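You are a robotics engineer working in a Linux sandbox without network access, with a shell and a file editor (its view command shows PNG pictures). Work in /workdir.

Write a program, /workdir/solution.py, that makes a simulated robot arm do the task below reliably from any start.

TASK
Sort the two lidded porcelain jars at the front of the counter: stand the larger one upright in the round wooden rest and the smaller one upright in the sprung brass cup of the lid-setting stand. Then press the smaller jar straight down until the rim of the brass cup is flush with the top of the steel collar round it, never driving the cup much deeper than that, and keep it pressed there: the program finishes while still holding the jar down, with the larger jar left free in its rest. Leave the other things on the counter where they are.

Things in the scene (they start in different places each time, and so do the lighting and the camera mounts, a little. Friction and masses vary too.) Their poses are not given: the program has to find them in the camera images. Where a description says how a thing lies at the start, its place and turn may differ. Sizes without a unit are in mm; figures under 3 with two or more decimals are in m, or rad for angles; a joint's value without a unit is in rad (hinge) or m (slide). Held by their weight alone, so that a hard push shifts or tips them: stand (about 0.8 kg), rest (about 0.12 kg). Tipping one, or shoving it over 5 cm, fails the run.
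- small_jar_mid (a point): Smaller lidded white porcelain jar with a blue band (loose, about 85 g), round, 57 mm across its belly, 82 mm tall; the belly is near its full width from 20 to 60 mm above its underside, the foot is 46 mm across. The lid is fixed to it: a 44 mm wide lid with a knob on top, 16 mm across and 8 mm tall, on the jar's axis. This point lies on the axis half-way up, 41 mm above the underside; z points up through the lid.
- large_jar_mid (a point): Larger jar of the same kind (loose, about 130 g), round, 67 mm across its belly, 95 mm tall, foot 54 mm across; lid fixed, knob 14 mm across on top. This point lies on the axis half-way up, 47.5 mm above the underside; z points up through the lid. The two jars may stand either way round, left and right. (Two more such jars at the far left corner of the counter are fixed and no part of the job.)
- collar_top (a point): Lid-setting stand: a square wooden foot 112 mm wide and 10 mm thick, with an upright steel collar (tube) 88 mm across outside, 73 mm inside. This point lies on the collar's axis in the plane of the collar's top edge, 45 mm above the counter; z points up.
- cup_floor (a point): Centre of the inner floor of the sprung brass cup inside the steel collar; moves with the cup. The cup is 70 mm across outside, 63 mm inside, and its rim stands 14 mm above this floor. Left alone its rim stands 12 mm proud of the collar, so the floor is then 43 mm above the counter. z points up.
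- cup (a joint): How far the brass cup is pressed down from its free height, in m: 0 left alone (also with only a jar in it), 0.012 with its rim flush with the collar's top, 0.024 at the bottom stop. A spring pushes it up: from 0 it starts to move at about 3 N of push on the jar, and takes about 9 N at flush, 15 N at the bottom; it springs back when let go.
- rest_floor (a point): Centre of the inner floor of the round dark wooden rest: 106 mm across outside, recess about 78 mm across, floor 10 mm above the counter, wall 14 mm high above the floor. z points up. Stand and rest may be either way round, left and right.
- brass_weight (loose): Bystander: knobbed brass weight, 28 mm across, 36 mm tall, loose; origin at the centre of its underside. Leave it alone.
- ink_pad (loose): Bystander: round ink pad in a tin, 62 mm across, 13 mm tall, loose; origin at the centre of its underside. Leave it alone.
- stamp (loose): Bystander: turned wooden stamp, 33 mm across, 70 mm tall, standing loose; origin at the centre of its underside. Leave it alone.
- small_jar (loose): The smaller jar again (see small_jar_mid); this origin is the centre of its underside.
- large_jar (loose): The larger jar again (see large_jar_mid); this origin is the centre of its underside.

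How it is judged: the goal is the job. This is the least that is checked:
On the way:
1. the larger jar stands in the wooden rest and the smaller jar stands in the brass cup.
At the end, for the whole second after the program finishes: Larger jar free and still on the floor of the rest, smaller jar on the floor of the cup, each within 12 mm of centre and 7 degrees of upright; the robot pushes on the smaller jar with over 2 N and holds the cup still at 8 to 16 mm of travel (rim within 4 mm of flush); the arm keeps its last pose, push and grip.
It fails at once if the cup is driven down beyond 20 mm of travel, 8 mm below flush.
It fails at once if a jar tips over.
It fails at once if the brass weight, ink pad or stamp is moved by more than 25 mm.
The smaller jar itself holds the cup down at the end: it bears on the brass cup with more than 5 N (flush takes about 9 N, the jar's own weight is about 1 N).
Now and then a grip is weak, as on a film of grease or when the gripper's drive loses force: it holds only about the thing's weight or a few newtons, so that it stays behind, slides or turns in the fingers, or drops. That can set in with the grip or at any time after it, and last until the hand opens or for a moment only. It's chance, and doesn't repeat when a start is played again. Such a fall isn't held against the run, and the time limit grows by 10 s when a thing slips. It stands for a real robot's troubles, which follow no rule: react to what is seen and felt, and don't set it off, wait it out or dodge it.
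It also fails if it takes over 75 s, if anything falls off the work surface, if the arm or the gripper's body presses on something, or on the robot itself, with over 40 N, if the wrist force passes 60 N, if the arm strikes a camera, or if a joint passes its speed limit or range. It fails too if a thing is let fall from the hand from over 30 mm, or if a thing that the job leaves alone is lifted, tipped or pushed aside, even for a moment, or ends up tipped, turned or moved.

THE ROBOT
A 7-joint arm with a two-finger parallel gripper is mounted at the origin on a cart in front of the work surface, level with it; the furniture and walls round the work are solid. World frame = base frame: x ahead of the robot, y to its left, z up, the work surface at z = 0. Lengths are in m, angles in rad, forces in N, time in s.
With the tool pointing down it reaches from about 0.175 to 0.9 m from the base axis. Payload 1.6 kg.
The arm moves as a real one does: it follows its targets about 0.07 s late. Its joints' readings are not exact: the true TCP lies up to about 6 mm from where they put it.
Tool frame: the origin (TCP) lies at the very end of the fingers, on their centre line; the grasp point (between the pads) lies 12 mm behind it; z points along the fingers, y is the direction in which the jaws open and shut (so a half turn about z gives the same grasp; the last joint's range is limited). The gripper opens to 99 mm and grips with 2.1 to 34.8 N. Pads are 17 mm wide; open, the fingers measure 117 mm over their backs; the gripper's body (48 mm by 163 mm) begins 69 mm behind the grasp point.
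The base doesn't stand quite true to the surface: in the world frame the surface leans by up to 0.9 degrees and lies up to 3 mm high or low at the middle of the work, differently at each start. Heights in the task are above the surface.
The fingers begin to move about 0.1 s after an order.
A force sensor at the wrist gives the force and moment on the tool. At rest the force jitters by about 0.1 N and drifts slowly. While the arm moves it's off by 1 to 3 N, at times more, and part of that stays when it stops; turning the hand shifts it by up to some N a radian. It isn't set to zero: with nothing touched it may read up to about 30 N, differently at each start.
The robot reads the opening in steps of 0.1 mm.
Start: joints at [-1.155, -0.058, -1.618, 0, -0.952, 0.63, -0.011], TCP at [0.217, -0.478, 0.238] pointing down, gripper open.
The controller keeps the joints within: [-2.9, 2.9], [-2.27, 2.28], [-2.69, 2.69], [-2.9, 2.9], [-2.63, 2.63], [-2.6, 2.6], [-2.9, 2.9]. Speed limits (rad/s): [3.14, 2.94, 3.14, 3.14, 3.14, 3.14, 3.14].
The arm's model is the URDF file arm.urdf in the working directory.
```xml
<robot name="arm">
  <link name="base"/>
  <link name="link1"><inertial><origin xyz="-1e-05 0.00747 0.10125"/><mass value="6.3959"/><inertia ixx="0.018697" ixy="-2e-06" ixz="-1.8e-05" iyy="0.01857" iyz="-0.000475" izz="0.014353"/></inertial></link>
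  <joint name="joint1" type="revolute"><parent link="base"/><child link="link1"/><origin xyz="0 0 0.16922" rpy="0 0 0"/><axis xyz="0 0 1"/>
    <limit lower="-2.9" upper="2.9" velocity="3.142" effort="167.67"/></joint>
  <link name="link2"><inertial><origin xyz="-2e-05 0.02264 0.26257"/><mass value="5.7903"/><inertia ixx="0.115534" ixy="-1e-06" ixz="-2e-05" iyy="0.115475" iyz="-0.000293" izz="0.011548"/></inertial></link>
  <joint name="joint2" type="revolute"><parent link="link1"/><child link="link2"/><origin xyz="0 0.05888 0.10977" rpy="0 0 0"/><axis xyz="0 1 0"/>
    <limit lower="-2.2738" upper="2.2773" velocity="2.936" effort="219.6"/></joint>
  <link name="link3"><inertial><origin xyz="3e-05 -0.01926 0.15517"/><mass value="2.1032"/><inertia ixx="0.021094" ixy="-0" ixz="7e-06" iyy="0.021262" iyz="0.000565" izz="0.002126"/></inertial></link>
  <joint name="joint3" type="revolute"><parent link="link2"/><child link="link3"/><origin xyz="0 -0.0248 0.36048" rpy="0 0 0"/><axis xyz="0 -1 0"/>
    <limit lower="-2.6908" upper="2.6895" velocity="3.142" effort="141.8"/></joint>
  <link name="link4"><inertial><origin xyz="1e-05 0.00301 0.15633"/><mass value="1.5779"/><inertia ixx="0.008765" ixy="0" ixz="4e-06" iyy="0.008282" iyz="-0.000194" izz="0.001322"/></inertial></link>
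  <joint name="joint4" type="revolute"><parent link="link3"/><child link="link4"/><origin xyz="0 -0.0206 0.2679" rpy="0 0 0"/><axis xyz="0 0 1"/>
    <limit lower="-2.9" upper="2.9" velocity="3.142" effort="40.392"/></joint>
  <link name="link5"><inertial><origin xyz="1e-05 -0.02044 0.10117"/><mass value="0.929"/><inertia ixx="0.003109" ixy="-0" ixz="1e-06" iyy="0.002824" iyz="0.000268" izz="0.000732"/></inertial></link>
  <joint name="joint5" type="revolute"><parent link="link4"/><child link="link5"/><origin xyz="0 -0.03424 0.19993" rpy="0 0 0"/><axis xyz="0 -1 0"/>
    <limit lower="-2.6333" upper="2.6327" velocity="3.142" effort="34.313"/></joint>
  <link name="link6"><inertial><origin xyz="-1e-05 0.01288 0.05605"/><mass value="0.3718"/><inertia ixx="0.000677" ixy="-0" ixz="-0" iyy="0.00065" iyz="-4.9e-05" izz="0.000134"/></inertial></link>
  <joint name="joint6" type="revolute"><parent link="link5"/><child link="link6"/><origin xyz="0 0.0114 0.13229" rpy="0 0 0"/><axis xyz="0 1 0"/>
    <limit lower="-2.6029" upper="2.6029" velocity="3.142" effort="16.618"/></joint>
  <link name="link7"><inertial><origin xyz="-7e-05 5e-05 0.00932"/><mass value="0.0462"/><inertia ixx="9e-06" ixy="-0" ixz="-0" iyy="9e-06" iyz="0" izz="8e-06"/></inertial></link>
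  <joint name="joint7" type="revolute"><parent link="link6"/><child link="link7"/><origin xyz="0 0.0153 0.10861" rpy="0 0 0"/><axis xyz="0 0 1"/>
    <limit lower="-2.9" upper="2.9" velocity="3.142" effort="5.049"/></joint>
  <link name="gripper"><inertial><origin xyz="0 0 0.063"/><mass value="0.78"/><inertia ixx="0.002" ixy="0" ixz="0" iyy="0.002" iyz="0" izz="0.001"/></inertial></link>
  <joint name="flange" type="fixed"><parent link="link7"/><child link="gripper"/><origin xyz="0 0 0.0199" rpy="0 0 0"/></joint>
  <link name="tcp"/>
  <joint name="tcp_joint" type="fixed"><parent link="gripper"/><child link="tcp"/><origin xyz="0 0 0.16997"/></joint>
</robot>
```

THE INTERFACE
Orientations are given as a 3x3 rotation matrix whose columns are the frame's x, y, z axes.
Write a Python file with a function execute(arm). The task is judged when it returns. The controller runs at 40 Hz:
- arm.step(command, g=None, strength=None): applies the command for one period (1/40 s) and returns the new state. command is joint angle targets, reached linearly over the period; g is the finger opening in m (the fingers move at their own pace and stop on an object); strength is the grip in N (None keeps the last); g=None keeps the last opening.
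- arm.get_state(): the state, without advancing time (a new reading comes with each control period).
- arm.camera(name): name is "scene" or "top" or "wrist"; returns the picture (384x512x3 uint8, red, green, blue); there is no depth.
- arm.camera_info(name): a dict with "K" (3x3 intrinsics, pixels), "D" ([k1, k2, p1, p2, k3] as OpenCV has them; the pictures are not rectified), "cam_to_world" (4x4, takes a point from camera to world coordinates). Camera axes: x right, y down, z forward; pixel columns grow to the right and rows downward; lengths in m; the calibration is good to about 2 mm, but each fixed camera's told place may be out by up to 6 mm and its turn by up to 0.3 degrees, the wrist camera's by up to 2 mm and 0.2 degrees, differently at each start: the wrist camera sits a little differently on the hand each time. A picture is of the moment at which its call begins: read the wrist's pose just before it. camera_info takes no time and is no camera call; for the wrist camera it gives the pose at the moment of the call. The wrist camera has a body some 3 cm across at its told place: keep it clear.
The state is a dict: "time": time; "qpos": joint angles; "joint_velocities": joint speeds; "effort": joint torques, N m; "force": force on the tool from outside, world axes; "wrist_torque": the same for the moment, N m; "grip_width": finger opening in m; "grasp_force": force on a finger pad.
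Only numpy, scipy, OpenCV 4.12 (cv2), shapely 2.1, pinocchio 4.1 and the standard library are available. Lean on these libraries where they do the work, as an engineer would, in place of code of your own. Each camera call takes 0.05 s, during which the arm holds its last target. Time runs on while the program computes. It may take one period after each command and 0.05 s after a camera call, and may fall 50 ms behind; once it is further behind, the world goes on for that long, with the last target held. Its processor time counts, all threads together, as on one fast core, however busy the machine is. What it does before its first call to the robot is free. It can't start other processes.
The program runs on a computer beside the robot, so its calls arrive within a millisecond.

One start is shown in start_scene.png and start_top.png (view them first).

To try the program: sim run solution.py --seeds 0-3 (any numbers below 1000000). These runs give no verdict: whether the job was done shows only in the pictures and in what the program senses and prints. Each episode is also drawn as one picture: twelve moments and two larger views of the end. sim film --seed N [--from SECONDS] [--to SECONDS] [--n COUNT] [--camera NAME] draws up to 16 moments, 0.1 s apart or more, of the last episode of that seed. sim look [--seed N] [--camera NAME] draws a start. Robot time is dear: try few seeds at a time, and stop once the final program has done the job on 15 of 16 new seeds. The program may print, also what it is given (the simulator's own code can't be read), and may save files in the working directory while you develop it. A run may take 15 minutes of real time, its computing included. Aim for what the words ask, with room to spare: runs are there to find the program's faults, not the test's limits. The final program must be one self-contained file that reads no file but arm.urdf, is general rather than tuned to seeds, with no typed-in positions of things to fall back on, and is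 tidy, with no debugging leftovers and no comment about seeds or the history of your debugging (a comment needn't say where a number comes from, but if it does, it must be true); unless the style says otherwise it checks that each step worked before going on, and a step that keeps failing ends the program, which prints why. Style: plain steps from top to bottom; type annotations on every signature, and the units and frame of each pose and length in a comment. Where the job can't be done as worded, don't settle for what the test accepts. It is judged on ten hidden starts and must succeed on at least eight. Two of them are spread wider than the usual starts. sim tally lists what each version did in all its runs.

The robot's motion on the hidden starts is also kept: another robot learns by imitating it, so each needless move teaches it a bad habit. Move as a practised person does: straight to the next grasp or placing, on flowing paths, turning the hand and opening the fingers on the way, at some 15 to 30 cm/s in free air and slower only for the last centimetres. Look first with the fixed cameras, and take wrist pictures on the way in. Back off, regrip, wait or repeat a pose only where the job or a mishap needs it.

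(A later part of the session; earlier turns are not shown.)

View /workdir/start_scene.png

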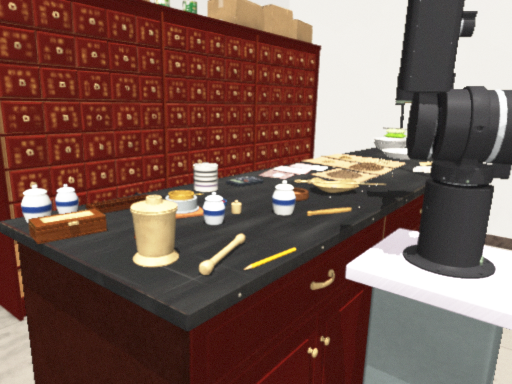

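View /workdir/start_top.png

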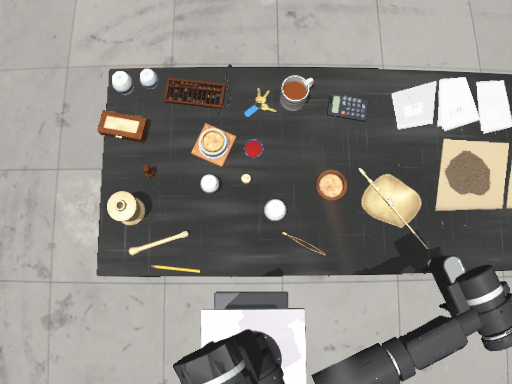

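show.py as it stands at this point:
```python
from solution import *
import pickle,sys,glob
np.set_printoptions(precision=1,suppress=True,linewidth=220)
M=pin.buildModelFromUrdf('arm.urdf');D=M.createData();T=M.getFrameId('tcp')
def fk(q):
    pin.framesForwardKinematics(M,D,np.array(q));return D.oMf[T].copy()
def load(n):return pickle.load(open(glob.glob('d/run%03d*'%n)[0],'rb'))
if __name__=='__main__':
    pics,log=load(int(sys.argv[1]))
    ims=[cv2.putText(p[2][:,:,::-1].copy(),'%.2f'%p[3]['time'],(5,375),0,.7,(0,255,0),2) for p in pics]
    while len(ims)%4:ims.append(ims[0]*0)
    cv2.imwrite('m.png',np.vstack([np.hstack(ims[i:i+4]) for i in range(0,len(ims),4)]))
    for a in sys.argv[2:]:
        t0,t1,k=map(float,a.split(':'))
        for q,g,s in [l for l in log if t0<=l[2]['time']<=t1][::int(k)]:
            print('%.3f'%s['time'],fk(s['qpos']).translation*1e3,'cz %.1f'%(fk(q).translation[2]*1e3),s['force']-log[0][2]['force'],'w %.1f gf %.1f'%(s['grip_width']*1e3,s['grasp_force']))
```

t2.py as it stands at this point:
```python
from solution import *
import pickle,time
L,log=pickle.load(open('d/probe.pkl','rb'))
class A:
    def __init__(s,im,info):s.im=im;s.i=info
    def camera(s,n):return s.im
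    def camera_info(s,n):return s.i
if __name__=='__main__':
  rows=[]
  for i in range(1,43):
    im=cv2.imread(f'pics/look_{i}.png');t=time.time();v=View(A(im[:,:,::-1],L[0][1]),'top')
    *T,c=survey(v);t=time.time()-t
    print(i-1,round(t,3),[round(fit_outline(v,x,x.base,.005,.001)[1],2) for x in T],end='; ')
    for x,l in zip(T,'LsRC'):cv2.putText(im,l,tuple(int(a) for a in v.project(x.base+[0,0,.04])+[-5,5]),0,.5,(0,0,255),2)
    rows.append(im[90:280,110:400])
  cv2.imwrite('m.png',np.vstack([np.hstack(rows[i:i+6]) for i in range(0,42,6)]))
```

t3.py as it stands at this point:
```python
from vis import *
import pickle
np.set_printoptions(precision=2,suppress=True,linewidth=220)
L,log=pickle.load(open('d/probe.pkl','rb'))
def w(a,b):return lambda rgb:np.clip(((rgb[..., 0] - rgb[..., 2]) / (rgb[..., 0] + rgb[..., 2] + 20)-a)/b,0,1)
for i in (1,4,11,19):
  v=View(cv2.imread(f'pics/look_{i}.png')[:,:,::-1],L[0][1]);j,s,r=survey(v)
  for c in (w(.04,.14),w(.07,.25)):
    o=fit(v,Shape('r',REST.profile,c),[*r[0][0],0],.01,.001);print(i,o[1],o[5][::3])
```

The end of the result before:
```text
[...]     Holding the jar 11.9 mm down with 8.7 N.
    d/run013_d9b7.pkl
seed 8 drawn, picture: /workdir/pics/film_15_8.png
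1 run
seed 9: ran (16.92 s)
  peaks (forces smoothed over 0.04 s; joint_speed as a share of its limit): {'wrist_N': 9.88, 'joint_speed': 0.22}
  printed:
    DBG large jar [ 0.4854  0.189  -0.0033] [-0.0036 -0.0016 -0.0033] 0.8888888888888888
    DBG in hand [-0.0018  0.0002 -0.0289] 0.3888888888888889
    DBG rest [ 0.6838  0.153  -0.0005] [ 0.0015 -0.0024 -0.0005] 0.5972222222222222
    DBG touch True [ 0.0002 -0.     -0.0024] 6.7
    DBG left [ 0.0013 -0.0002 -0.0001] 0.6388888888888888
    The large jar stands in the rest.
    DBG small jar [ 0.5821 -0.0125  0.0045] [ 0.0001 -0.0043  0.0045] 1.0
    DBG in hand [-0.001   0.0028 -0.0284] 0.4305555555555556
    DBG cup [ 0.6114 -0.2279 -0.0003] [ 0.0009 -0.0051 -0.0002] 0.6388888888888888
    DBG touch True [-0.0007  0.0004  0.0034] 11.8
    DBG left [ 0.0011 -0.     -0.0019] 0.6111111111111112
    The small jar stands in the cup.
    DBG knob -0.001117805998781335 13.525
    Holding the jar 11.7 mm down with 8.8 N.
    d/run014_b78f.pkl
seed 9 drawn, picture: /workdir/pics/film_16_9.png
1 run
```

```bash
cd /workdir; python3 show.py 13 3.9:4.5:1 5.7:6.4:2 10.4:11.6:2
```

View /workdir/m.png

```text
3.900 [441.9 -45.4 119.9] cz 118.5 [ 1.2 -0.1 -0.7] w 65.3 gf 18.0
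3.925 [444.4 -48.9 122.7] cz 119.7 [ 1.1  0.3 -1.7] w 65.3 gf 18.0
3.950 [447.1 -52.8 124.8] cz 120.4 [ 0.8  0.7 -0.8] w 65.3 gf 18.0
3.975 [450.  -57.2 126.2] cz 120.8 [-0.7  2.1 -1.3] w 65.3 gf 18.0
4.000 [453.3 -61.9 127.1] cz 121.0 [-0.9  1.1 -0.6] w 65.3 gf 18.0
4.025 [456.8 -66.9 127.4] cz 121.0 [-0.8  2.1 -0.3] w 65.3 gf 18.0
4.050 [460.5 -72.2 127.4] cz 121.0 [-0.3  1.8 -0.2] w 65.3 gf 18.0
4.075 [464.2 -77.7 127.1] cz 121.0 [-1.1  1.3 -0.7] w 65.3 gf 18.0
4.100 [467.9 -83.2 126.6] cz 121.0 [-0.4  0.6 -2.3] w 65.3 gf 18.0
4.125 [471.6 -88.8 126.1] cz 121.0 [-0.   0.2 -2. ] w 65.3 gf 18.0
4.150 [475.3 -94.4 125.5] cz 121.0 [-0.5 -0.3 -1.5] w 65.3 gf 18.0
4.175 [479.1 -99.9 125. ] cz 121.0 [ 0.   0.2 -1.5] w 65.3 gf 18.0
4.200 [ 482.8 -105.4  124.6] cz 121.0 [-1.3 -0.2 -1.7] w 65.3 gf 18.0
4.225 [ 486.7 -110.9  124.2] cz 121.0 [-1.   0.3 -1.3] w 65.3 gf 18.0
4.250 [ 490.5 -116.4  124. ] cz 121.0 [ 0.1 -0.4 -2. ] w 66.1 gf 0.7
4.275 [ 494.4 -121.9  123.9] cz 121.0 [-0.3  0.3 -2.6] w 65.3 gf 18.1
4.300 [ 498.4 -127.4  123.9] cz 121.0 [ 0.  -0.3 -1.9] w 65.3 gf 18.0
4.325 [ 502.3 -132.9  123.9] cz 121.0 [ 0.7  0.5 -1.7] w 65.3 gf 18.0
4.350 [ 506.3 -138.4  123.9] cz 121.0 [-0.7  0.7 -1.9] w 65.3 gf 18.0
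4.375 [ 510.3 -143.9  124. ] cz 121.0 [-0.8  1.4 -2. ] w 65.3 gf 18.0
4.400 [ 514.3 -149.3  124.1] cz 121.0 [-0.5  0.7 -0.8] w 65.3 gf 18.0
4.425 [ 518.3 -154.8  124.1] cz 121.0 [ 0.2  0.1 -1.7] w 65.3 gf 18.0
4.450 [ 522.2 -160.3  124.2] cz 121.0 [ 0.6 -0.5 -0.9] w 65.3 gf 18.0
4.475 [ 526.2 -165.8  124.2] cz 121.0 [-1.4 -0.8 -0.2] w 65.2 gf 15.0
4.500 [ 530.2 -171.2  124.2] cz 121.0 [-0.3 -0.3 -1.7] w 64.9 gf 18.0
5.700 [ 594.  -268.4   50.3] cz 49.7 [-0.2 -0.  -2.3] w 64.9 gf 18.0
5.750 [ 594.3 -268.5   48.9] cz 48.5 [-0.3 -0.1 -1.9] w 64.9 gf 18.0
5.800 [ 594.7 -268.7   48.2] cz 47.5 [ 0.2  0.6 -1.5] w 64.9 gf 18.0
5.850 [ 595.1 -268.9   47.8] cz 46.5 [-0.  -0.  -1.1] w 64.9 gf 18.0
5.900 [ 595.4 -269.    47.4] cz 45.5 [-0.   0.2 -1.1] w 64.9 gf 18.0
5.950 [ 595.5 -269.1   47. ] cz 47.2 [-0.8 -0.2  6.9] w 64.9 gf 18.0
6.000 [ 595.6 -269.1   47.2] cz 47.2 [-0.1 -0.1  1.5] w 64.9 gf 18.0
6.050 [ 595.6 -269.1   47.4] cz 47.2 [-0.2 -0.3  0.2] w 66.9 gf 0.0
6.100 [ 595.5 -269.1   47.4] cz 47.2 [-0.2 -0.   0.2] w 75.8 gf 0.0
6.150 [ 595.3 -269.    47.4] cz 47.3 [ 0.1 -0.   0.1] w 84.0 gf 0.0
6.200 [ 595.1 -268.9   47.4] cz 48.2 [-0.   0.2  0.2] w 87.0 gf 0.0
6.250 [ 594.8 -268.8   47.5] cz 50.6 [-0.1 -0.1 -0.1] w 88.1 gf 0.0
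6.300 [ 594.3 -268.5   48.7] cz 54.9 [-0.   0.3 -0.5] w 88.4 gf 0.0
6.350 [ 593.8 -268.3   51.8] cz 61.5 [ 0.6  1.1 -1.2] w 88.6 gf 0.0
6.400 [ 593.5 -268.1   57.4] cz 70.3 [ 0.2 -0.  -1.6] w 88.6 gf 0.0
10.400 [513.7  97.5 122.5] cz 115.8 [0.8 1.7 0.5] w 56.3 gf 18.0
10.450 [524.7 102.2 123.8] cz 116.0 [ 1.  -0.4 -0.5] w 56.3 gf 18.0
10.500 [536.5 107.3 123.3] cz 116.0 [ 0.1  0.5 -1.6] w 56.3 gf 18.0
10.550 [548.5 112.6 121.9] cz 116.0 [ 1.   0.4 -1.3] w 56.3 gf 18.0
10.600 [560.4 117.8 120.5] cz 116.0 [2.5 1.1 0.4] w 57.6 gf 0.0
10.650 [571.5 122.6 119.3] cz 116.0 [2.  0.7 0. ] w 56.3 gf 18.0
10.700 [581.6 127.  118.5] cz 116.0 [ 1.7  0.8 -0.4] w 56.3 gf 18.0
10.750 [590.  130.5 117.9] cz 116.0 [ 3.   0.4 -1. ] w 56.3 gf 18.0
10.800 [595.1 132.6 117.1] cz 116.0 [ 2.8  0.7 -0.7] w 56.3 gf 18.0
10.850 [595.9 133.  116.3] cz 116.0 [ 1.9  0.4 -1.2] w 56.3 gf 18.0
10.900 [594.7 132.8 116.1] cz 116.0 [ 1.2 -0.1 -1.5] w 56.3 gf 18.0
11.000 [593.3 132.5 118. ] cz 116.0 [ 1.4  0.2 -0.7] w 56.3 gf 18.0
11.050 [593.5 132.5 118.9] cz 116.0 [ 1.6  0.1 -0.7] w 56.3 gf 18.0
11.100 [593.5 132.5 119. ] cz 116.1 [ 1.5  0.1 -0.9] w 56.3 gf 18.0
11.150 [593.4 132.5 118.7] cz 116.5 [ 1.4  0.3 -0.8] w 56.3 gf 18.0
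11.200 [593.2 132.5 118.2] cz 117.1 [ 1.1  0.2 -1. ] w 56.3 gf 18.0
11.250 [593.1 132.4 118. ] cz 118.1 [ 1.5  0.2 -1. ] w 56.3 gf 18.0
11.300 [593.1 132.4 118.3] cz 119.3 [ 1.6  0.3 -0.8] w 56.3 gf 18.0
11.350 [593.1 132.4 119.1] cz 120.8 [ 1.6 -0.3 -1.2] w 56.3 gf 18.0
11.400 [593.2 132.5 120.2] cz 122.3 [ 1.6 -0.  -1.2] w 56.3 gf 18.0
11.450 [593.4 132.5 121.6] cz 123.7 [ 1.4  0.3 -1.2] w 56.3 gf 18.0
11.500 [593.8 132.6 123.1] cz 124.8 [ 1.8 -0.1 -1.1] w 56.3 gf 18.0
11.550 [594.3 132.7 124.6] cz 125.5 [ 1.5  0.  -0.8] w 56.3 gf 18.0
11.600 [595.  132.9 125.8] cz 125.9 [ 1.6  0.2 -0.5] w 56.3 gf 18.0
```

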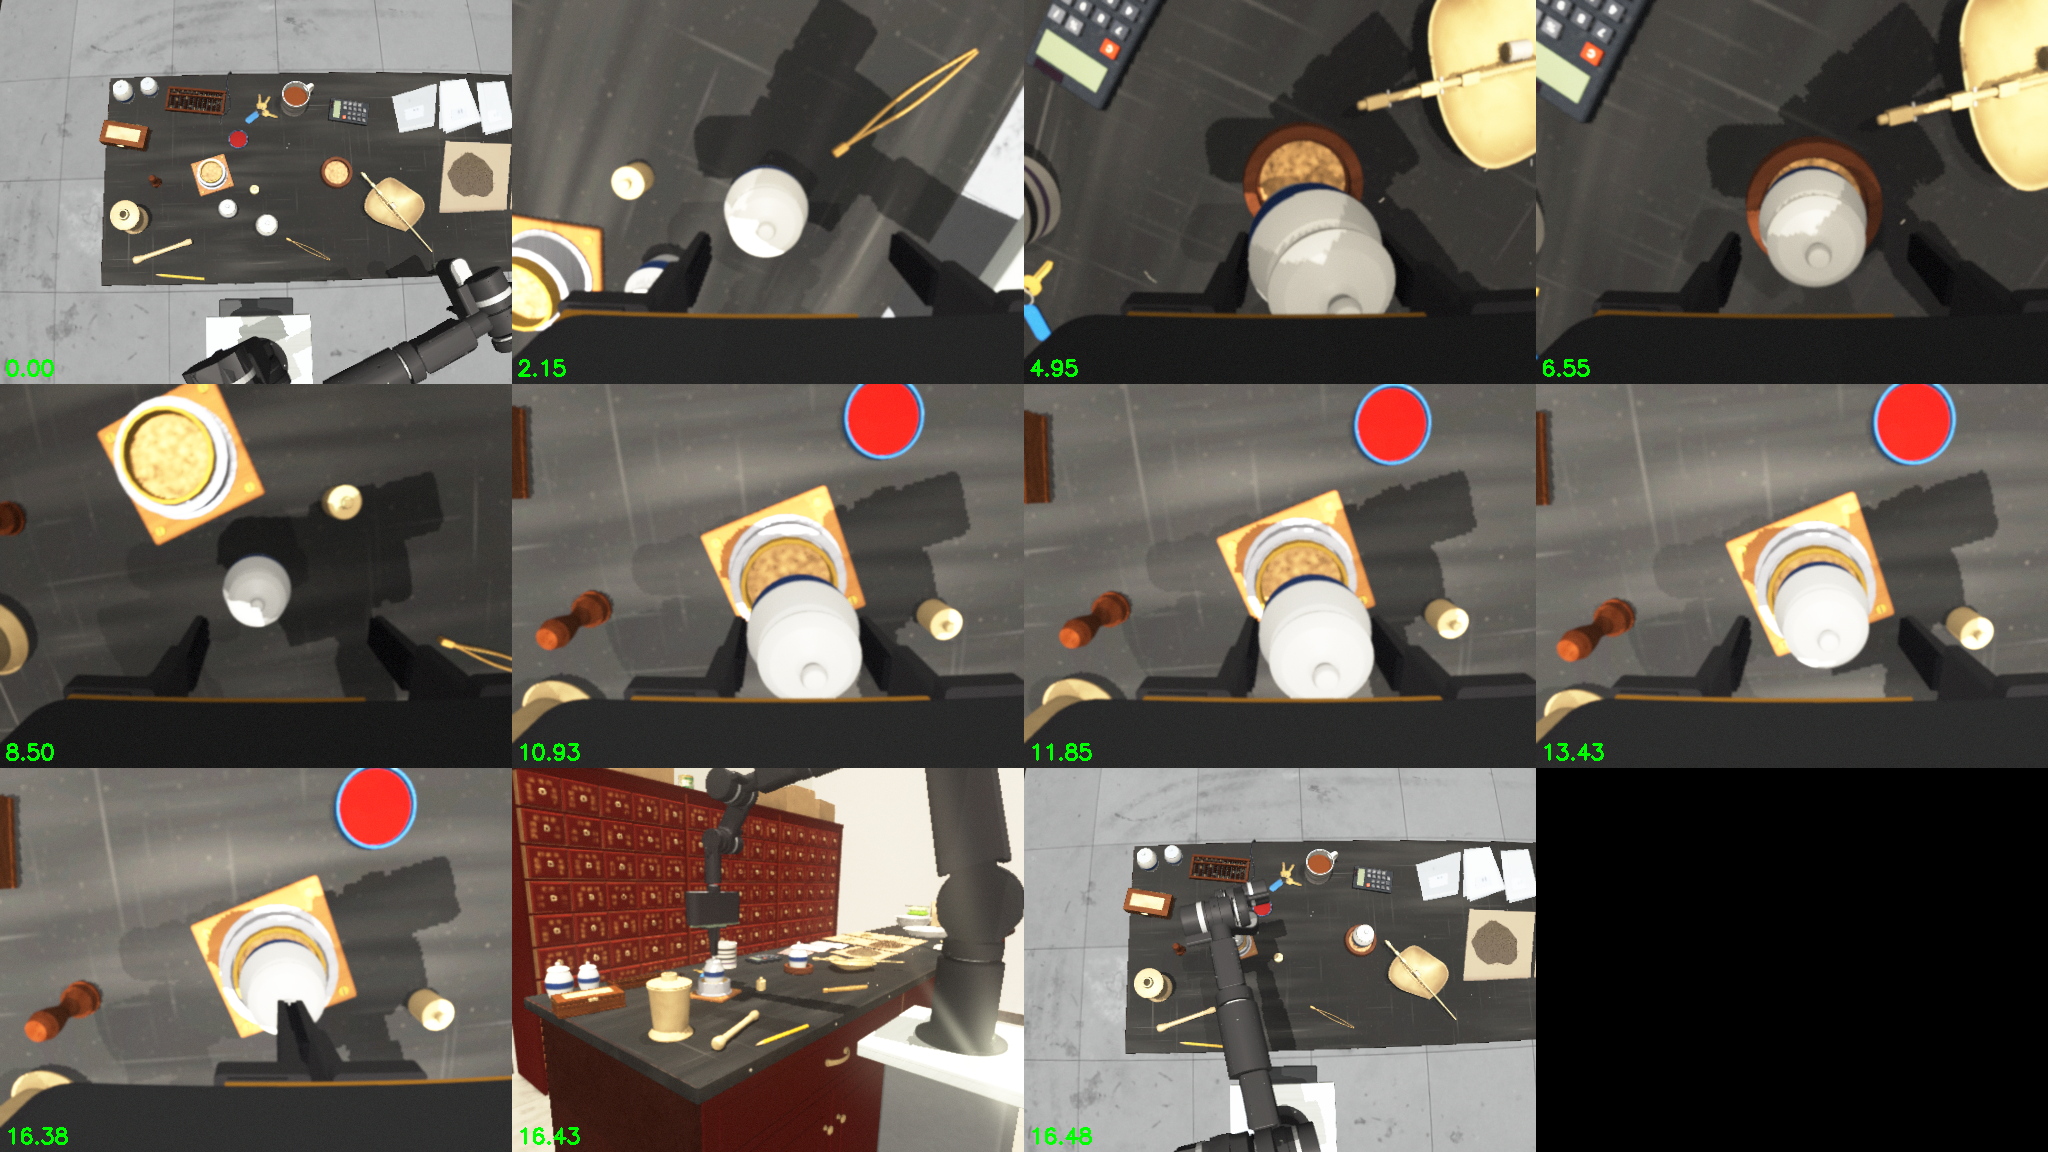

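```bash
cd /workdir; cp solution.py sol_dbg.py; sed -i '/print("DBG/d' solution.py; python3 - <<'E'
from show import *
im=np.full((900,1600,3),255,np.uint8)
for r,n in enumerate((7,9,14)):
    p,l=load(n);t=np.array([s['time'] for q,g,s in l]);P=np.array([fk(s['qpos']).translation for q,g,s in l])
    v=np.linalg.norm(np.diff(P,axis=0),axis=1)/np.diff(t)
    for y,c in((v,(0,0,255)),(P[1:,2],(255,0,0)),(np.array([s['grip_width'] for q,g,s in l])[1:],(0,160,0))):
        cv2.polylines(im,[np.c_[t[1:]*95,r*300+290-y*900].astype(np.int32)],False,c,1,cv2.LINE_AA)
    print(np.diff(t).max(),v.max())
cv2.imwrite('m2.png',im)
from t2 import A,L
rng=np.random.default_rng(0);bad=0
for i in range(1,43):
    im=cv2.imread(f'pics/look_{i}.png')[:,:,::-1];S0=survey(View(A(im,L[0][1]),'top'))
    for g,tint in((.65,[1,1,1]),(1.3,[1,1,1]),(1,[1.12,1,.85]),(1,[.88,1,1.12])):
        j=(im*g*np.array(tint)+rng.normal(0,3,im.shape)).clip(0,255).astype(np.uint8)
        try:
            S=survey(View(A(j,L[0][1]),'top'));e=max(np.linalg.norm(getattr(S,k).base-getattr(S0,k).base) for k in('large','small','rest','cup'))
            if e>.003:print(i-1,g,tint,e);bad+=1
        except Mishap as m:print(i-1,g,tint,m);bad+=1
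print('bad',bad)
E
cat solution.py
```

View /workdir/m2.png

```text
0.07500000000000107 0.28144429547068256
0.07500000000000107 0.294415851636787
0.07500000000000018 0.28599402264781254
5 0.65 [1, 1, 1] cannot see the large jar standing anywhere
8 0.65 [1, 1, 1] cannot see the large jar standing anywhere
9 0.65 [1, 1, 1] cannot see the large jar standing anywhere
39 0.65 [1, 1, 1] cannot see the large jar standing anywhere
bad 4
"""Stand the large jar in the wooden rest and the small jar in the sprung cup, then hold the cup flush.

Units are m, rad, N and s. Positions are in the world (base) frame unless a comment says otherwise.
A hand pose is (x, y, z, yaw): the TCP with the fingers pointing down, and the heading of the side
of the hand that carries the wrist camera. The jaws open across that heading.
"""
from dataclasses import dataclass
from typing import Any, Callable

import cv2
import numpy as np
import pinocchio as pin

Array = np.ndarray

PERIOD = 1 / 40  # s
SPEED = 0.27  # m/s, in free air
TURN_SPEED = 1.5  # rad/s
RAMP = 0.45  # s, to gather or lose speed
CREEP = 0.02  # m/s, when feeling for contact
HEADROOM = 0.02  # m, kept above whatever is passed over
STAMP_HEIGHT = 0.07  # m, the tallest of the bystanders and holders
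GRIP = 18.0  # N
PAD_DEPTH = 0.012  # m, from the TCP back to the grasp point
FLUSH_TRAVEL = 0.012  # m, of the cup
FLUSH_FORCE = 9.0  # N
SPRING_RATE = 500.0  # N/m
TRIES = 5
# Corners of the gripper's body next to the fingers: m, tool frame.
BODY = np.array([(x, y, z) for x in (-0.025, 0.025) for y in (-0.082, 0.082) for z in (-0.081, -0.1)])


class Mishap(Exception):
    """A step did not work."""


# ---------------------------------------------------------------- the things

def warmth(rgb: Array) -> Array:
    """Red over blue as a share of both: 0 on black, grey and white, 0.2 or more on brass and wood."""
    return (rgb[..., 0] - rgb[..., 2]) / (rgb[..., 0] + rgb[..., 2] + 20)


def brass(rgb: Array) -> Array:
    """1 on brass, cork and wood; 0 on steel, porcelain and the counter."""
    return np.clip((warmth(rgb) - 0.04) / 0.16, 0, 1)


def dark_wood(rgb: Array) -> Array:
    """1 on dark wood; 0 on the counter, even where warm light falls on it."""
    return np.clip((warmth(rgb) - 0.07) / 0.25, 0, 1)


def glaze(rgb: Array) -> Array:
    """1 on white or blue porcelain; near 0 on the counter and on warm colours."""
    return np.clip((2.5 * rgb[..., 2] - 1.5 * rgb[..., 0] - 50) / 150, 0, 1)


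@dataclass
class Thing:
    """A round, upright thing."""
    name: str
    profile: Array  # rows of (height above the base, radius), m
    colour: Callable[[Array], Array]  # high on the thing, low round it
    seat: float  # m above the base: a jar's widest part, or a holder's floor
    base: Array  # m, the centre of the underside

    @property
    def radius(self) -> float:
        """The greatest radius, m."""
        return float(self.profile[:, 1].max())

    @property
    def height(self) -> float:
        """The height, m."""
        return float(self.profile[:, 0].max())

    def surface(self) -> Array:
        """Points on the surface, m from the base along the world axes."""
        turn = np.linspace(0, 2 * np.pi, 144, endpoint=False)
        return np.concatenate([np.c_[r * np.cos(turn), r * np.sin(turn), np.full(len(turn), h)]
                               for h, r in self.profile])


@dataclass
class Scene:
    """Where things are believed to be."""
    large: Thing
    small: Thing
    rest: Thing
    cup: Thing
    clutter: Array  # rows of (x, y), m: the cells of the counter with anything on them
    aligned: bool = False  # whether the top camera's offset from the wrist camera has been taken out

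    def align(self, offset: Array) -> None:
        """Shift everything by the first offset (m) found between the two cameras."""
        if not self.aligned:
            for thing in (self.large, self.small, self.rest, self.cup):
                thing.base[:2] += offset[:2]
            self.clutter, self.aligned = self.clutter + offset[:2], True

    def other(self, jar: Thing) -> Thing:
        """The other jar."""
        return self.small if jar is self.large else self.large


# Outlines as the cameras show them: rows of (height above the base, radius), m.
SMALL_JAR = np.array([(0, 23), (10, 25.5), (20, 27.7), (30, 29), (38, 29.2), (46, 28.1), (54, 26.2),
                      (60, 23.5), (65, 23.3), (74, 12), (82, 5)]) / 1000
LARGE_JAR = SMALL_JAR * [95 / 82, 67 / 57]
REST = np.array([(0, 0.0525), (0.024, 0.050)])
CUP = np.array([(0.044, 0.035), (0.057, 0.035)])  # the brass that stands proud of the collar


# ---------------------------------------------------------------- seeing

CELL = 0.003  # m, of the plan of the counter
PLAN = np.stack(np.meshgrid(np.arange(0.2, 0.85, CELL), np.arange(-0.5, 0.5, CELL), indexing="ij"), -1)
BEARINGS = np.linspace(0, 2 * np.pi, 72, endpoint=False)
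OUTWARD = np.c_[np.cos(BEARINGS), np.sin(BEARINGS)]


class View:
    """One picture, white-balanced on the dark counter, with its camera's calibration."""

    def __init__(self, arm: Any, camera: str) -> None:
        info = arm.camera_info(camera)
        rgb = arm.camera(camera).astype(np.float32)
        self.matrix, self.distortion = np.array(info["K"]), np.array(info["D"])
        self.to_camera = np.linalg.inv(info["cam_to_world"])
        some = rgb[::8, ::8].reshape(-1, 3) + 5
        dark = some[some[:, 1] <= np.percentile(some[:, 1], 40)]
        self.rgb = rgb / np.median(dark / dark[:, 1:2], axis=0)

    def project(self, points: Array) -> Array:
        """Pixels of world points (m). Written out, as cv2.projectPoints is slow for a whole plan."""
        local = points @ self.to_camera[:3, :3].T + self.to_camera[:3, 3]
        ray = local[..., :2] / local[..., 2:]
        r2 = np.minimum((ray * ray).sum(-1, keepdims=True), 2.0)
        ray = ray * (1 + self.distortion[0] * r2 + self.distortion[1] * r2 * r2)
        return ray * self.matrix.diagonal()[:2] + self.matrix[:2, 2]

    def sample(self, pixels: Array) -> Array:
        """Colours at a 2-D array of pixels; NaN where nothing can be seen."""
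        return cv2.remap(self.rgb, pixels.astype(np.float32), None, cv2.INTER_LINEAR,
                         borderMode=cv2.BORDER_CONSTANT, borderValue=(np.nan,) * 3)

    def hide(self, points: Array) -> None:
        """Blank out what lies behind the convex hull of world points (m)."""
        hull = cv2.convexHull(self.project(points).astype(np.int32))
        cv2.fillConvexPoly(self.rgb, hull, (np.nan,) * 3)
        cv2.polylines(self.rgb, [hull], True, (np.nan,) * 3, 5)

    def plan(self, height: float) -> Array:
        """Colours of the PLAN cells at a height (m)."""
        points = np.dstack([PLAN, np.full(PLAN.shape[:2], height)])
        return np.nan_to_num(self.sample(self.project(points)))


def fit_outline(view: View, thing: Thing, guess: Array, reach: float, give: float) -> tuple[Array, float]:
    """Fit a thing's outline to the picture's edges. Returns its base (m) and the share that matches.

    The base is sought within `reach` (m) of `guess` (m), whose height is good to about `give` (m).
    """
    surface, base, match = thing.surface(), np.array(guess, float), 0.0
    for stage in range(3):
        # The outline in the picture, and how far it moves outward (pixels) per metre of shift.
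        rim = base + surface[np.argmax(view.project(base + surface) @ OUTWARD.T, axis=0)]
        pixels = view.project(rim)
        slope = np.stack([((view.project(rim + 1e-4 * axis) - pixels) * OUTWARD).sum(1) / 1e-4
                          for axis in np.eye(3)], axis=1)

        # The fall in colour along each outward line, in half-pixel steps.
        span = (int(1.5 * reach * np.abs(slope[:, :2]).max()) + 4, 6, 4)[stage]
        steps = np.arange(-2 * span, 2 * span + 1) / 2
        lines = thing.colour(view.sample(pixels[:, None] + steps[:, None] * OUTWARD[:, None]))
        edges, steps = np.nan_to_num(lines[:, :-4] - lines[:, 4:]).clip(min=0), steps[2:-2]

        if stage == 0:  # vote for the level shift that lays the outline on most edges
            grid = np.linspace(-reach, reach, 31)
            shifts = np.stack(np.meshgrid(grid, grid), -1).reshape(-1, 2)
            index = np.rint(2 * (shifts @ slope[:, :2].T - steps[0])).astype(int).clip(0, len(steps) - 1)
            base[:2] += shifts[cv2.blur(edges, (7, 1))[np.arange(len(rim)), index].sum(1).argmax()]
            continue

        # Robust least squares on the strongest edge of each line.
        peak = edges * (np.abs(np.arange(len(steps)) - edges.argmax(1)[:, None]) <= 3)
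        found = peak @ steps / (peak.sum(1) + 1e-9)
        strong = edges.max(1) > 0.2
        prior = (2 / np.array([0.04, 0.04, give])) ** 2
        shift = np.zeros(3)
        for tolerance in (3.0, 1.5, 1.0, 0.7, 0.7):  # pixels
            weighted = slope.T * (strong / (1 + ((found - slope @ shift) / tolerance) ** 2))
            shift = np.linalg.solve(weighted @ slope + np.diag(prior),
                                    weighted @ found + prior * [0, 0, guess[2] - base[2]])
        base += shift
        match = float(np.mean(strong & (np.abs(found - slope @ shift) < 1.0)))
    return base, match


def ring_mean(plan: Array, inner: float, outer: float) -> Array:
    """For each cell, the mean of the plan between two radii (m) from it."""
    size = int(outer / CELL) + 1
    radius = np.hypot(*np.mgrid[-size:size + 1, -size:size + 1]) * CELL
    kernel = ((radius >= inner) & (radius <= outer)).astype(np.float32)
    return cv2.filter2D(plan, -1, kernel / kernel.sum())


def peaks(score: Array, count: int) -> list[Array]:
    """The places (m, on the counter) of the highest separate peaks of a score over the plan."""
    score, places = score.copy(), []
    for _ in range(count):
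        row, column = np.unravel_index(score.argmax(), score.shape)
        places.append(np.append(PLAN[row, column], 0.0))
        cv2.circle(score, (int(column), int(row)), int(0.05 / CELL), -9.0, -1)
    return places


def white_discs(plan: Array) -> list[Array]:
    """Places (m) that may be jars, from the colours of the plan."""
    white = glaze(plan)
    return peaks(ring_mean(white, 0, 0.026) - ring_mean(white, 0.040, 0.048), 6)


def first_fit(view: View, thing: Thing, places: list[Array], least: float, give: float = 0.001) -> Array:
    """The base (m) at the first of the places (m, height good to `give`) where the `least` share matches."""
    for place in places:
        base, match = fit_outline(view, thing, place, 0.015, give)
        if match >= least:
            return base
    raise Mishap(f"cannot see the {thing.name} standing anywhere")


def survey(view: View) -> Scene:
    """Find everything in a picture from above."""
    large = Thing("large jar", LARGE_JAR, glaze, 0.043, np.zeros(3))
    small = Thing("small jar", SMALL_JAR, glaze, 0.038, np.zeros(3))
    rest = Thing("rest", REST, dark_wood, 0.010, np.zeros(3))
    cup = Thing("cup", CUP, brass, 0.043, np.zeros(3))
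    plan = view.plan(0.04)
    white, warm, light = glaze(plan), brass(plan), plan[..., 1] / 255

    # The jars of the job are those nearest to the robot.
    discs = sorted(white_discs(plan), key=np.linalg.norm)
    large.base = first_fit(view, large, discs, 0.7)
    small.base = first_fit(view, small, [d for d in discs if np.linalg.norm(d - large.base) > 0.04], 0.7)

    # The stand is a warm disc in a steel ring on a warm foot.
    score = ring_mean(warm, 0, 0.031) + ring_mean(white - warm, 0.037, 0.043) + ring_mean(warm, 0.054, 0.062)
    cup.base = first_fit(view, cup, peaks(score, 2), 0.5)

    # The rest is a light, warm disc in a dark, warm ring.
    score = (np.minimum(ring_mean(warm, 0, 0.035), ring_mean(warm, 0.041, 0.051)) - ring_mean(warm, 0.057, 0.064)
             + ring_mean(light, 0, 0.033) - ring_mean(light, 0.042, 0.051))
    rest.base = first_fit(view, rest, peaks(score, 2), 0.5)

    covered = ((dark_wood(plan) > 0.5) | (light > 0.55)).astype(np.uint8)
    clutter = PLAN[cv2.morphologyEx(covered, cv2.MORPH_OPEN, np.ones((3, 3), np.uint8)) > 0]
    return Scene(large, small, rest, cup, clutter)


# ---------------------------------------------------------------- moving

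@dataclass
class Stroke:
    """A straight move that gathers and loses speed smoothly. Strokes that overlap in time add up to a curve."""
    shift: Array  # change of hand pose, m and rad
    start: float  # s
    length: float  # s, from starting to speed up until starting to slow down
    ramp: float  # s

    def done(self, time: float) -> float:
        """The share done at a time (s)."""
        since = np.array([0.0, -self.length]) + time - self.start
        eased = since.clip(0, self.ramp)
        way = eased / 2 - self.ramp / (2 * np.pi) * np.sin(np.pi * eased / self.ramp) + (since - self.ramp).clip(min=0)
        return float(way[0] - way[1]) / self.length


def pointing_down(yaw: float) -> Array:
    """The tool's orientation in the world for a heading (rad)."""
    return pin.rpy.rpyToMatrix(0.0, np.pi, yaw)


class Hand:
    """Drives the hand along queued strokes, and reports what it sees and feels."""

    def __init__(self, arm: Any) -> None:
        self.model = pin.buildModelFromUrdf("arm.urdf")
        self.data = self.model.createData()
        self.frame = self.model.getFrameId("tcp")
        self.arm = arm
        self.state = arm.get_state()
        self.posture = np.array(self.state["qpos"])  # rad; the spare joint freedom keeps near this
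        self.joints = self.posture.copy()  # rad, the last targets
        self.opening = float(self.state["grip_width"])  # m, as ordered
        self.clock = 0.0  # s along the strokes
        self.strokes: list[Stroke] = []
        self.origin = self.pose()  # hand pose from which the strokes count
        self.lifts = [float(self.state["force"][2])]  # N, upward force on the tool in each period
        self.held_width: float | None = None  # m, while a jar is being carried
        self.hang = np.zeros(3)  # m, from the TCP to the base of that jar

    def tool(self, joints: Array) -> pin.SE3:
        """The tool frame in the world for joint angles (rad)."""
        pin.framesForwardKinematics(self.model, self.data, joints)
        return self.data.oMf[self.frame].copy()

    def pose(self) -> Array:
        """The measured hand pose."""
        tool = self.tool(np.array(self.state["qpos"]))
        return np.append(tool.translation, np.arctan2(-tool.rotation[1, 0], -tool.rotation[0, 0]))

    def goal(self) -> Array:
        """The hand pose at the end of all strokes."""
        return self.origin + sum(stroke.shift for stroke in self.strokes)

    def end(self) -> float:
        """The time (s) at which all strokes are over."""
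        return max([self.clock] + [s.start + s.length + s.ramp for s in self.strokes])

    def glide(self, shift: Array, start: float, speed: float = SPEED, ramp: float = RAMP) -> float:
        """Queue a change of hand pose from a time (s). Returns the time at which it starts to slow down."""
        shift, start = np.array(shift, float), max(start, self.clock)
        length = max(np.linalg.norm(shift[:3]) / speed, abs(shift[3]) / TURN_SPEED, 0.6 * ramp)
        self.strokes.append(Stroke(shift, start, length, ramp))
        return start + length

    def glide_to_height(self, z: float, start: float, speed: float = SPEED) -> float:
        """Queue a vertical stroke to a TCP height (m), as `glide` does."""
        return self.glide([0, 0, z - self.goal()[2], 0], start, speed)

    def brake(self) -> None:
        """Drop all strokes and come to rest smoothly, but sink no further."""
        pose = self.target(self.clock)
        velocity = (pose - self.target(self.clock - PERIOD)) / PERIOD
        if velocity[2] < 0:
            pose[2], velocity[2] = self.pose()[2], 0.0
        ramp = 0.2  # s
        self.origin = pose - velocity * ramp / 2
        self.strokes = [Stroke(velocity * ramp, self.clock - ramp, ramp, ramp)]

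    def target(self, time: float) -> Array:
        """The hand pose that the strokes ask for at a time (s)."""
        return self.origin + sum(s.shift * s.done(time) for s in self.strokes)

    def end_at_height(self, z: float) -> None:
        """Shorten or lengthen the newest stroke, a steady vertical one, so that it ends at a TCP height (m)."""
        stroke = self.strokes[-1]
        share = 1 + (z - self.goal()[2]) / stroke.shift[2]
        stroke.shift, stroke.length = stroke.shift * share, stroke.length * share

    def tick(self, advance: float = PERIOD) -> None:
        """Go on along the strokes by a time (s), in one control period."""
        self.clock += advance
        target = self.target(self.clock)
        for _ in range(3):
            tool = self.tool(self.joints)
            error = np.r_[target[:3] - tool.translation, pin.log3(pointing_down(target[3]) @ tool.rotation.T)]
            jacobian = pin.computeFrameJacobian(self.model, self.data, self.joints, self.frame,
                                                pin.LOCAL_WORLD_ALIGNED)
            drift = 0.005 * (self.posture - self.joints)
            self.joints = self.joints + drift + np.linalg.pinv(jacobian, 1e-3) @ (error - jacobian @ drift)
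        self.state = self.arm.step(self.joints, self.opening, GRIP)
        self.lifts.append(float(self.state["force"][2]))
        if self.held_width is not None and (self.state["grip_width"] < self.held_width - 0.0015
                                            or self.state["grasp_force"] < 0.05):
            raise Mishap("the jar slipped")

    def run_until(self, time: float, done: Callable[[], bool] = bool) -> bool:
        """Follow the strokes until a time (s), or until `done()`. Returns `done()`."""
        while self.clock < time and not done():
            self.tick()
        return done()

    def look(self) -> tuple[View, Array]:
        """A wrist picture with the gripper's body blanked out, and the TCP (m) at its moment.

        The target stands still for two periods during a picture; a double step on either side keeps the pace.
        """
        self.tick(2 * PERIOD)
        tool = self.tool(np.array(self.state["qpos"]))
        view = View(self.arm, "wrist")
        self.tick(2 * PERIOD)
        view.hide(BODY @ tool.rotation.T + tool.translation)
        return view, tool.translation


# ---------------------------------------------------------------- planning

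def clear_heading(jar: Thing, opening: float, clutter: Array, yaw: float) -> float:
    """A heading (rad) near `yaw` that keeps the hand, at an opening (m), clear of the clutter (m) round a jar."""
    around = clutter - jar.base[:2]
    distance = np.linalg.norm(around, axis=1)
    around = around[(distance > jar.radius + 0.014) & (distance < 0.12)]
    headings = np.radians(np.arange(-110, 111, 5))  # the last joint reaches these all over the counter
    jaws = np.c_[-np.sin(headings), np.cos(headings)]
    cost = 0.15 * np.abs(headings - yaw)
    room = 0.035  # m, wanted round the fingers and the ends of the body
    for reach, weight in ((opening / 2 + 0.005, 4.0), (0.075, 1.0)):
        for side in (-1, 1):
            gap = np.linalg.norm(side * reach * jaws[:, None] - around, axis=2).min(1, initial=room)
            cost += weight * (1 - gap / room) ** 2
    return float(headings[cost.argmin()])


def height_to_clear(start: Array, end: Array, things: list[Thing]) -> float:
    """The height (m) that clears the loose bystanders and whichever of the things lie between two places (m)."""
    way = np.linspace(start[:2], end[:2], 30)
    tops = [thing.base[2] + thing.height for thing in things
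            if np.linalg.norm(way - thing.base[:2], axis=1).min() < thing.radius + 0.075]
    return max([STAMP_HEIGHT] + tops) + HEADROOM


def seated(jar: Thing, holder: Thing) -> bool:
    """Whether the jar was last seen on the middle of the holder's floor."""
    offset = jar.base - holder.base - [0, 0, holder.seat]
    return bool(np.linalg.norm(offset[:2]) < 0.009 and abs(offset[2]) < 0.008)


# ---------------------------------------------------------------- steps

def travel(hand: Hand, place: Array, yaw: float, over: float) -> float:
    """Queue a path to the TCP height `over` (m) above a place (m), never lower. Returns when it slows down (s)."""
    start = hand.clock
    if hand.goal()[2] < over - 0.005:
        start = hand.glide_to_height(over, start)
    return hand.glide(np.r_[place[:2], over, yaw] - hand.goal(), start)


def touch(hand: Hand, height: float, force: float) -> bool:
    """Follow the strokes down until a push of `force` (N) is felt near a TCP height (m). Returns whether it was."""
    while hand.clock < hand.end():
        hand.tick()
        push = np.mean(hand.lifts[-2:]) - np.median(hand.lifts[-16:-3])  # N
        if hand.pose()[2] < height + 0.009:
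            if push > force:
                return True
        elif push > 5.0:
            raise Mishap("the hand was stopped too high")
    return False


def pick(hand: Hand, scene: Scene, jar: Thing) -> None:
    """Come down round a jar, steering by the wrist camera, and grip its belly."""
    opening = 2 * jar.radius + 0.026  # m
    yaw = clear_heading(jar, opening, scene.clutter, hand.goal()[3])
    arrival = travel(hand, jar.base, yaw, height_to_clear(hand.goal(), jar.base, [scene.large, scene.small]) + 0.015)
    hand.run_until(arrival - 0.1)
    hand.opening = opening
    hand.glide_to_height(jar.base[2] + jar.seat - PAD_DEPTH, arrival + 0.1, 0.18)

    hand.run_until(arrival + 0.2)
    base, match = fit_outline(hand.look()[0], jar, jar.base, 0.025, 0.004)
    if match < 0.45:
        raise Mishap(f"the {jar.name} is not where it was seen")
    hand.glide(np.append(base - jar.base, 0), hand.clock, ramp=0.25)
    scene.align(base - jar.base)
    jar.base = base

    hand.run_until(hand.end() - 0.1)
    hand.opening = 0.0
    if not hand.run_until(hand.clock + 0.6, lambda: hand.state["grasp_force"] > 0.7 * GRIP):
        raise Mishap(f"the grip on the {jar.name} is weak")
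    hand.run_until(hand.clock + 0.05)
    if abs(hand.state["grip_width"] - 2 * jar.radius) > 0.007:
        raise Mishap(f"the fingers missed the belly of the {jar.name}")
    hand.held_width, hand.hang = hand.state["grip_width"], np.array([0, 0, PAD_DEPTH - jar.seat])
    scene.clutter = scene.clutter[np.linalg.norm(scene.clutter - base[:2], axis=1) > jar.radius + 0.014]


def place(hand: Hand, scene: Scene, jar: Thing, holder: Thing) -> None:
    """Carry the held jar to its holder, line the two up in one wrist picture, and set it down by touch."""
    hang = hand.hang
    over = height_to_clear(hand.goal(), holder.base, [scene.other(jar)]) - hang[2]
    arrival = travel(hand, holder.base, hand.goal()[3], over)
    aim = holder.base + [0, 0, holder.seat] - hang  # m, the TCP when the jar stands
    slowing = hand.glide_to_height(aim[2] + 0.008, arrival + 0.2, 0.15)

    hand.run_until(arrival + 0.28)
    view, tcp = hand.look()
    base, match = fit_outline(view, jar, tcp + hang, 0.012, 0.004)
    if match >= 0.2:
        hang = base - tcp
    view.hide(tcp + hang + jar.surface())
    base, match = fit_outline(view, holder, holder.base, 0.015, 0.004)
    if match < 0.2:
        raise Mishap(f"the {holder.name} is not where it was seen")
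    holder.base = base
    floor = holder.base + [0, 0, holder.seat]  # m
    hand.glide(np.append(floor - hang - aim, 0), hand.clock, ramp=0.25)

    hand.glide([0, 0, -0.016, 0], slowing + 0.1, CREEP, 0.3)
    felt = touch(hand, floor[2] - hang[2], 2.6)
    hand.brake()
    jar.base = hand.pose()[:3] + hang
    if felt:
        holder.base[2] = jar.base[2] - holder.seat
    else:  # a weak grip gives way before the floor is felt
        jar.base[2] = floor[2]


def let_go(hand: Hand, jar: Thing) -> None:
    """Open the fingers, rise clear of the jar and see where it stands."""
    hand.held_width, hand.opening = None, 2 * jar.radius + 0.02
    if not hand.run_until(hand.clock + 0.8, lambda: hand.state["grip_width"] > 2 * jar.radius + 0.004):
        raise Mishap("the fingers did not open")
    slowing = hand.glide_to_height(jar.base[2] + jar.height + 0.008, hand.clock)
    hand.run_until(slowing + 0.15)
    base, match = fit_outline(hand.look()[0], jar, jar.base, 0.01, 0.002)
    if match < 0.3:
        raise Mishap(f"the {jar.name} is not standing where it was put")
    jar.base = base


def still_carried(hand: Hand, jar: Thing, holder: Thing) -> bool:
    """After a mishap: whether the jar still hangs in the fingers, too high to be let go. If so, note how it hangs."""
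    if hand.held_width is None:
        return False
    hand.held_width = None
    hand.run_until(hand.clock + 0.3)
    if hand.state["grip_width"] < 0.01 or hand.state["grasp_force"] < 0.05:
        return False
    view, tcp = hand.look()
    fits = [fit_outline(view, jar, tcp - [0, 0, depth], 0.01, 0.006) for depth in np.arange(0.02, jar.height, 0.012)]
    base, match = max(fits, key=lambda fit: fit[1])
    if match >= 0.25:
        hand.hang = base - tcp
    jar.base = tcp + hand.hang
    over_holder = np.linalg.norm((jar.base - holder.base)[:2]) < 0.01
    if jar.base[2] - (holder.base[2] + holder.seat if over_holder else 0.0) < 0.01:
        return False
    hand.held_width = hand.state["grip_width"]
    return True


def find_again(hand: Hand, scene: Scene, jar: Thing, holder: Thing) -> None:
    """After losing a jar: open the hand, rise and look for it, first in its holder and then all round."""
    hand.held_width, hand.opening = None, 2 * jar.radius + 0.026
    hand.run_until(hand.clock + 0.35)
    hand.glide_to_height(0.19, hand.clock)
    hand.run_until(hand.end())
    view, tcp = hand.look()
    discs = [d for d in white_discs(view.plan(0.04)) if np.linalg.norm((d - scene.other(jar).base)[:2]) > 0.045]
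    discs.sort(key=lambda disc: np.linalg.norm(disc - tcp))
    jar.base = first_fit(view, jar, [holder.base + [0, 0, holder.seat]] + discs, 0.5, 0.01)


def put(hand: Hand, scene: Scene, jar: Thing, holder: Thing) -> None:
    """Stand a jar in its holder, trying again after a mishap."""
    for _ in range(TRIES):
        try:
            if hand.held_width is None:
                pick(hand, scene, jar)
            place(hand, scene, jar, holder)
            let_go(hand, jar)
        except Mishap as mishap:
            print(f"At {hand.state['time']:.1f} s {mishap}.")
            hand.brake()
            if still_carried(hand, jar, holder):
                continue
            find_again(hand, scene, jar, holder)
        if seated(jar, holder):
            print(f"The {jar.name} stands in the {holder.name}.")
            return
    raise Mishap(f"the {jar.name} could not be stood in the {holder.name}")


def press(hand: Hand, jar: Thing) -> None:
    """Press the jar down by its knob with the shut fingertips until the cup is flush, and stay there."""
    knob = jar.base + [0, 0, jar.height]  # m
    hand.opening = 0.0
    slowing = hand.glide(np.append(knob + [0, 0, 0.009] - hand.goal()[:3], 0), hand.clock)
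    hand.run_until(slowing)
    if not hand.run_until(slowing + 1.0, lambda: hand.state["grip_width"] < 0.04):
        raise Mishap("the fingers did not shut above the knob")
    hand.glide([0, 0, -0.026, 0], hand.clock, CREEP, 0.3)
    if not touch(hand, knob[2], 1.7) or hand.pose()[2] < knob[2] - 0.01:
        raise Mishap("the fingertips missed the knob")

    # The cup starts to give at the touch, so its travel counts from there.
    height, free = hand.pose()[2], np.median(hand.lifts[-12:-3])  # m, N
    hand.end_at_height(height - FLUSH_TRAVEL - 0.001)  # the arm yields about 1 mm under the load

    # The spring's force is the check on that travel; if the two disagree, split the difference.
    for _ in range(TRIES):
        if hand.run_until(hand.end() + 0.2, lambda: np.mean(hand.lifts[-3:]) - free > FLUSH_FORCE + 3.5):
            hand.brake()
        force = np.mean(hand.lifts[-3:]) - free  # N
        if abs(force - FLUSH_FORCE) < 2.0:
            print(f"Holding the jar {1000 * (height - hand.pose()[2]):.1f} mm down with {force:.1f} N.")
            return
        if force < 2.0:
            break
        hand.glide([0, 0, 0.5 * (force - FLUSH_FORCE) / SPRING_RATE, 0], hand.clock, CREEP)
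        hand.run_until(hand.end())
    raise Mishap(f"the jar pushes back with {force:.1f} N, which is not the force at flush")


def execute(arm: Any) -> None:
    """Do the job, or print why it cannot be done."""
    hand = Hand(arm)
    try:
        scene = survey(View(arm, "top"))
        put(hand, scene, scene.large, scene.rest)
        put(hand, scene, scene.small, scene.cup)
        for _ in range(TRIES):
            try:
                press(hand, scene.small)
                return
            except Mishap as mishap:
                print(f"At {hand.state['time']:.1f} s {mishap}.")
                hand.brake()
                find_again(hand, scene, scene.small, scene.cup)
                if not seated(scene.small, scene.cup):
                    put(hand, scene, scene.small, scene.cup)
        raise Mishap("the small jar could not be pressed flush")
    except Mishap as mishap:
        print(f"Stopped: {mishap}.")
```

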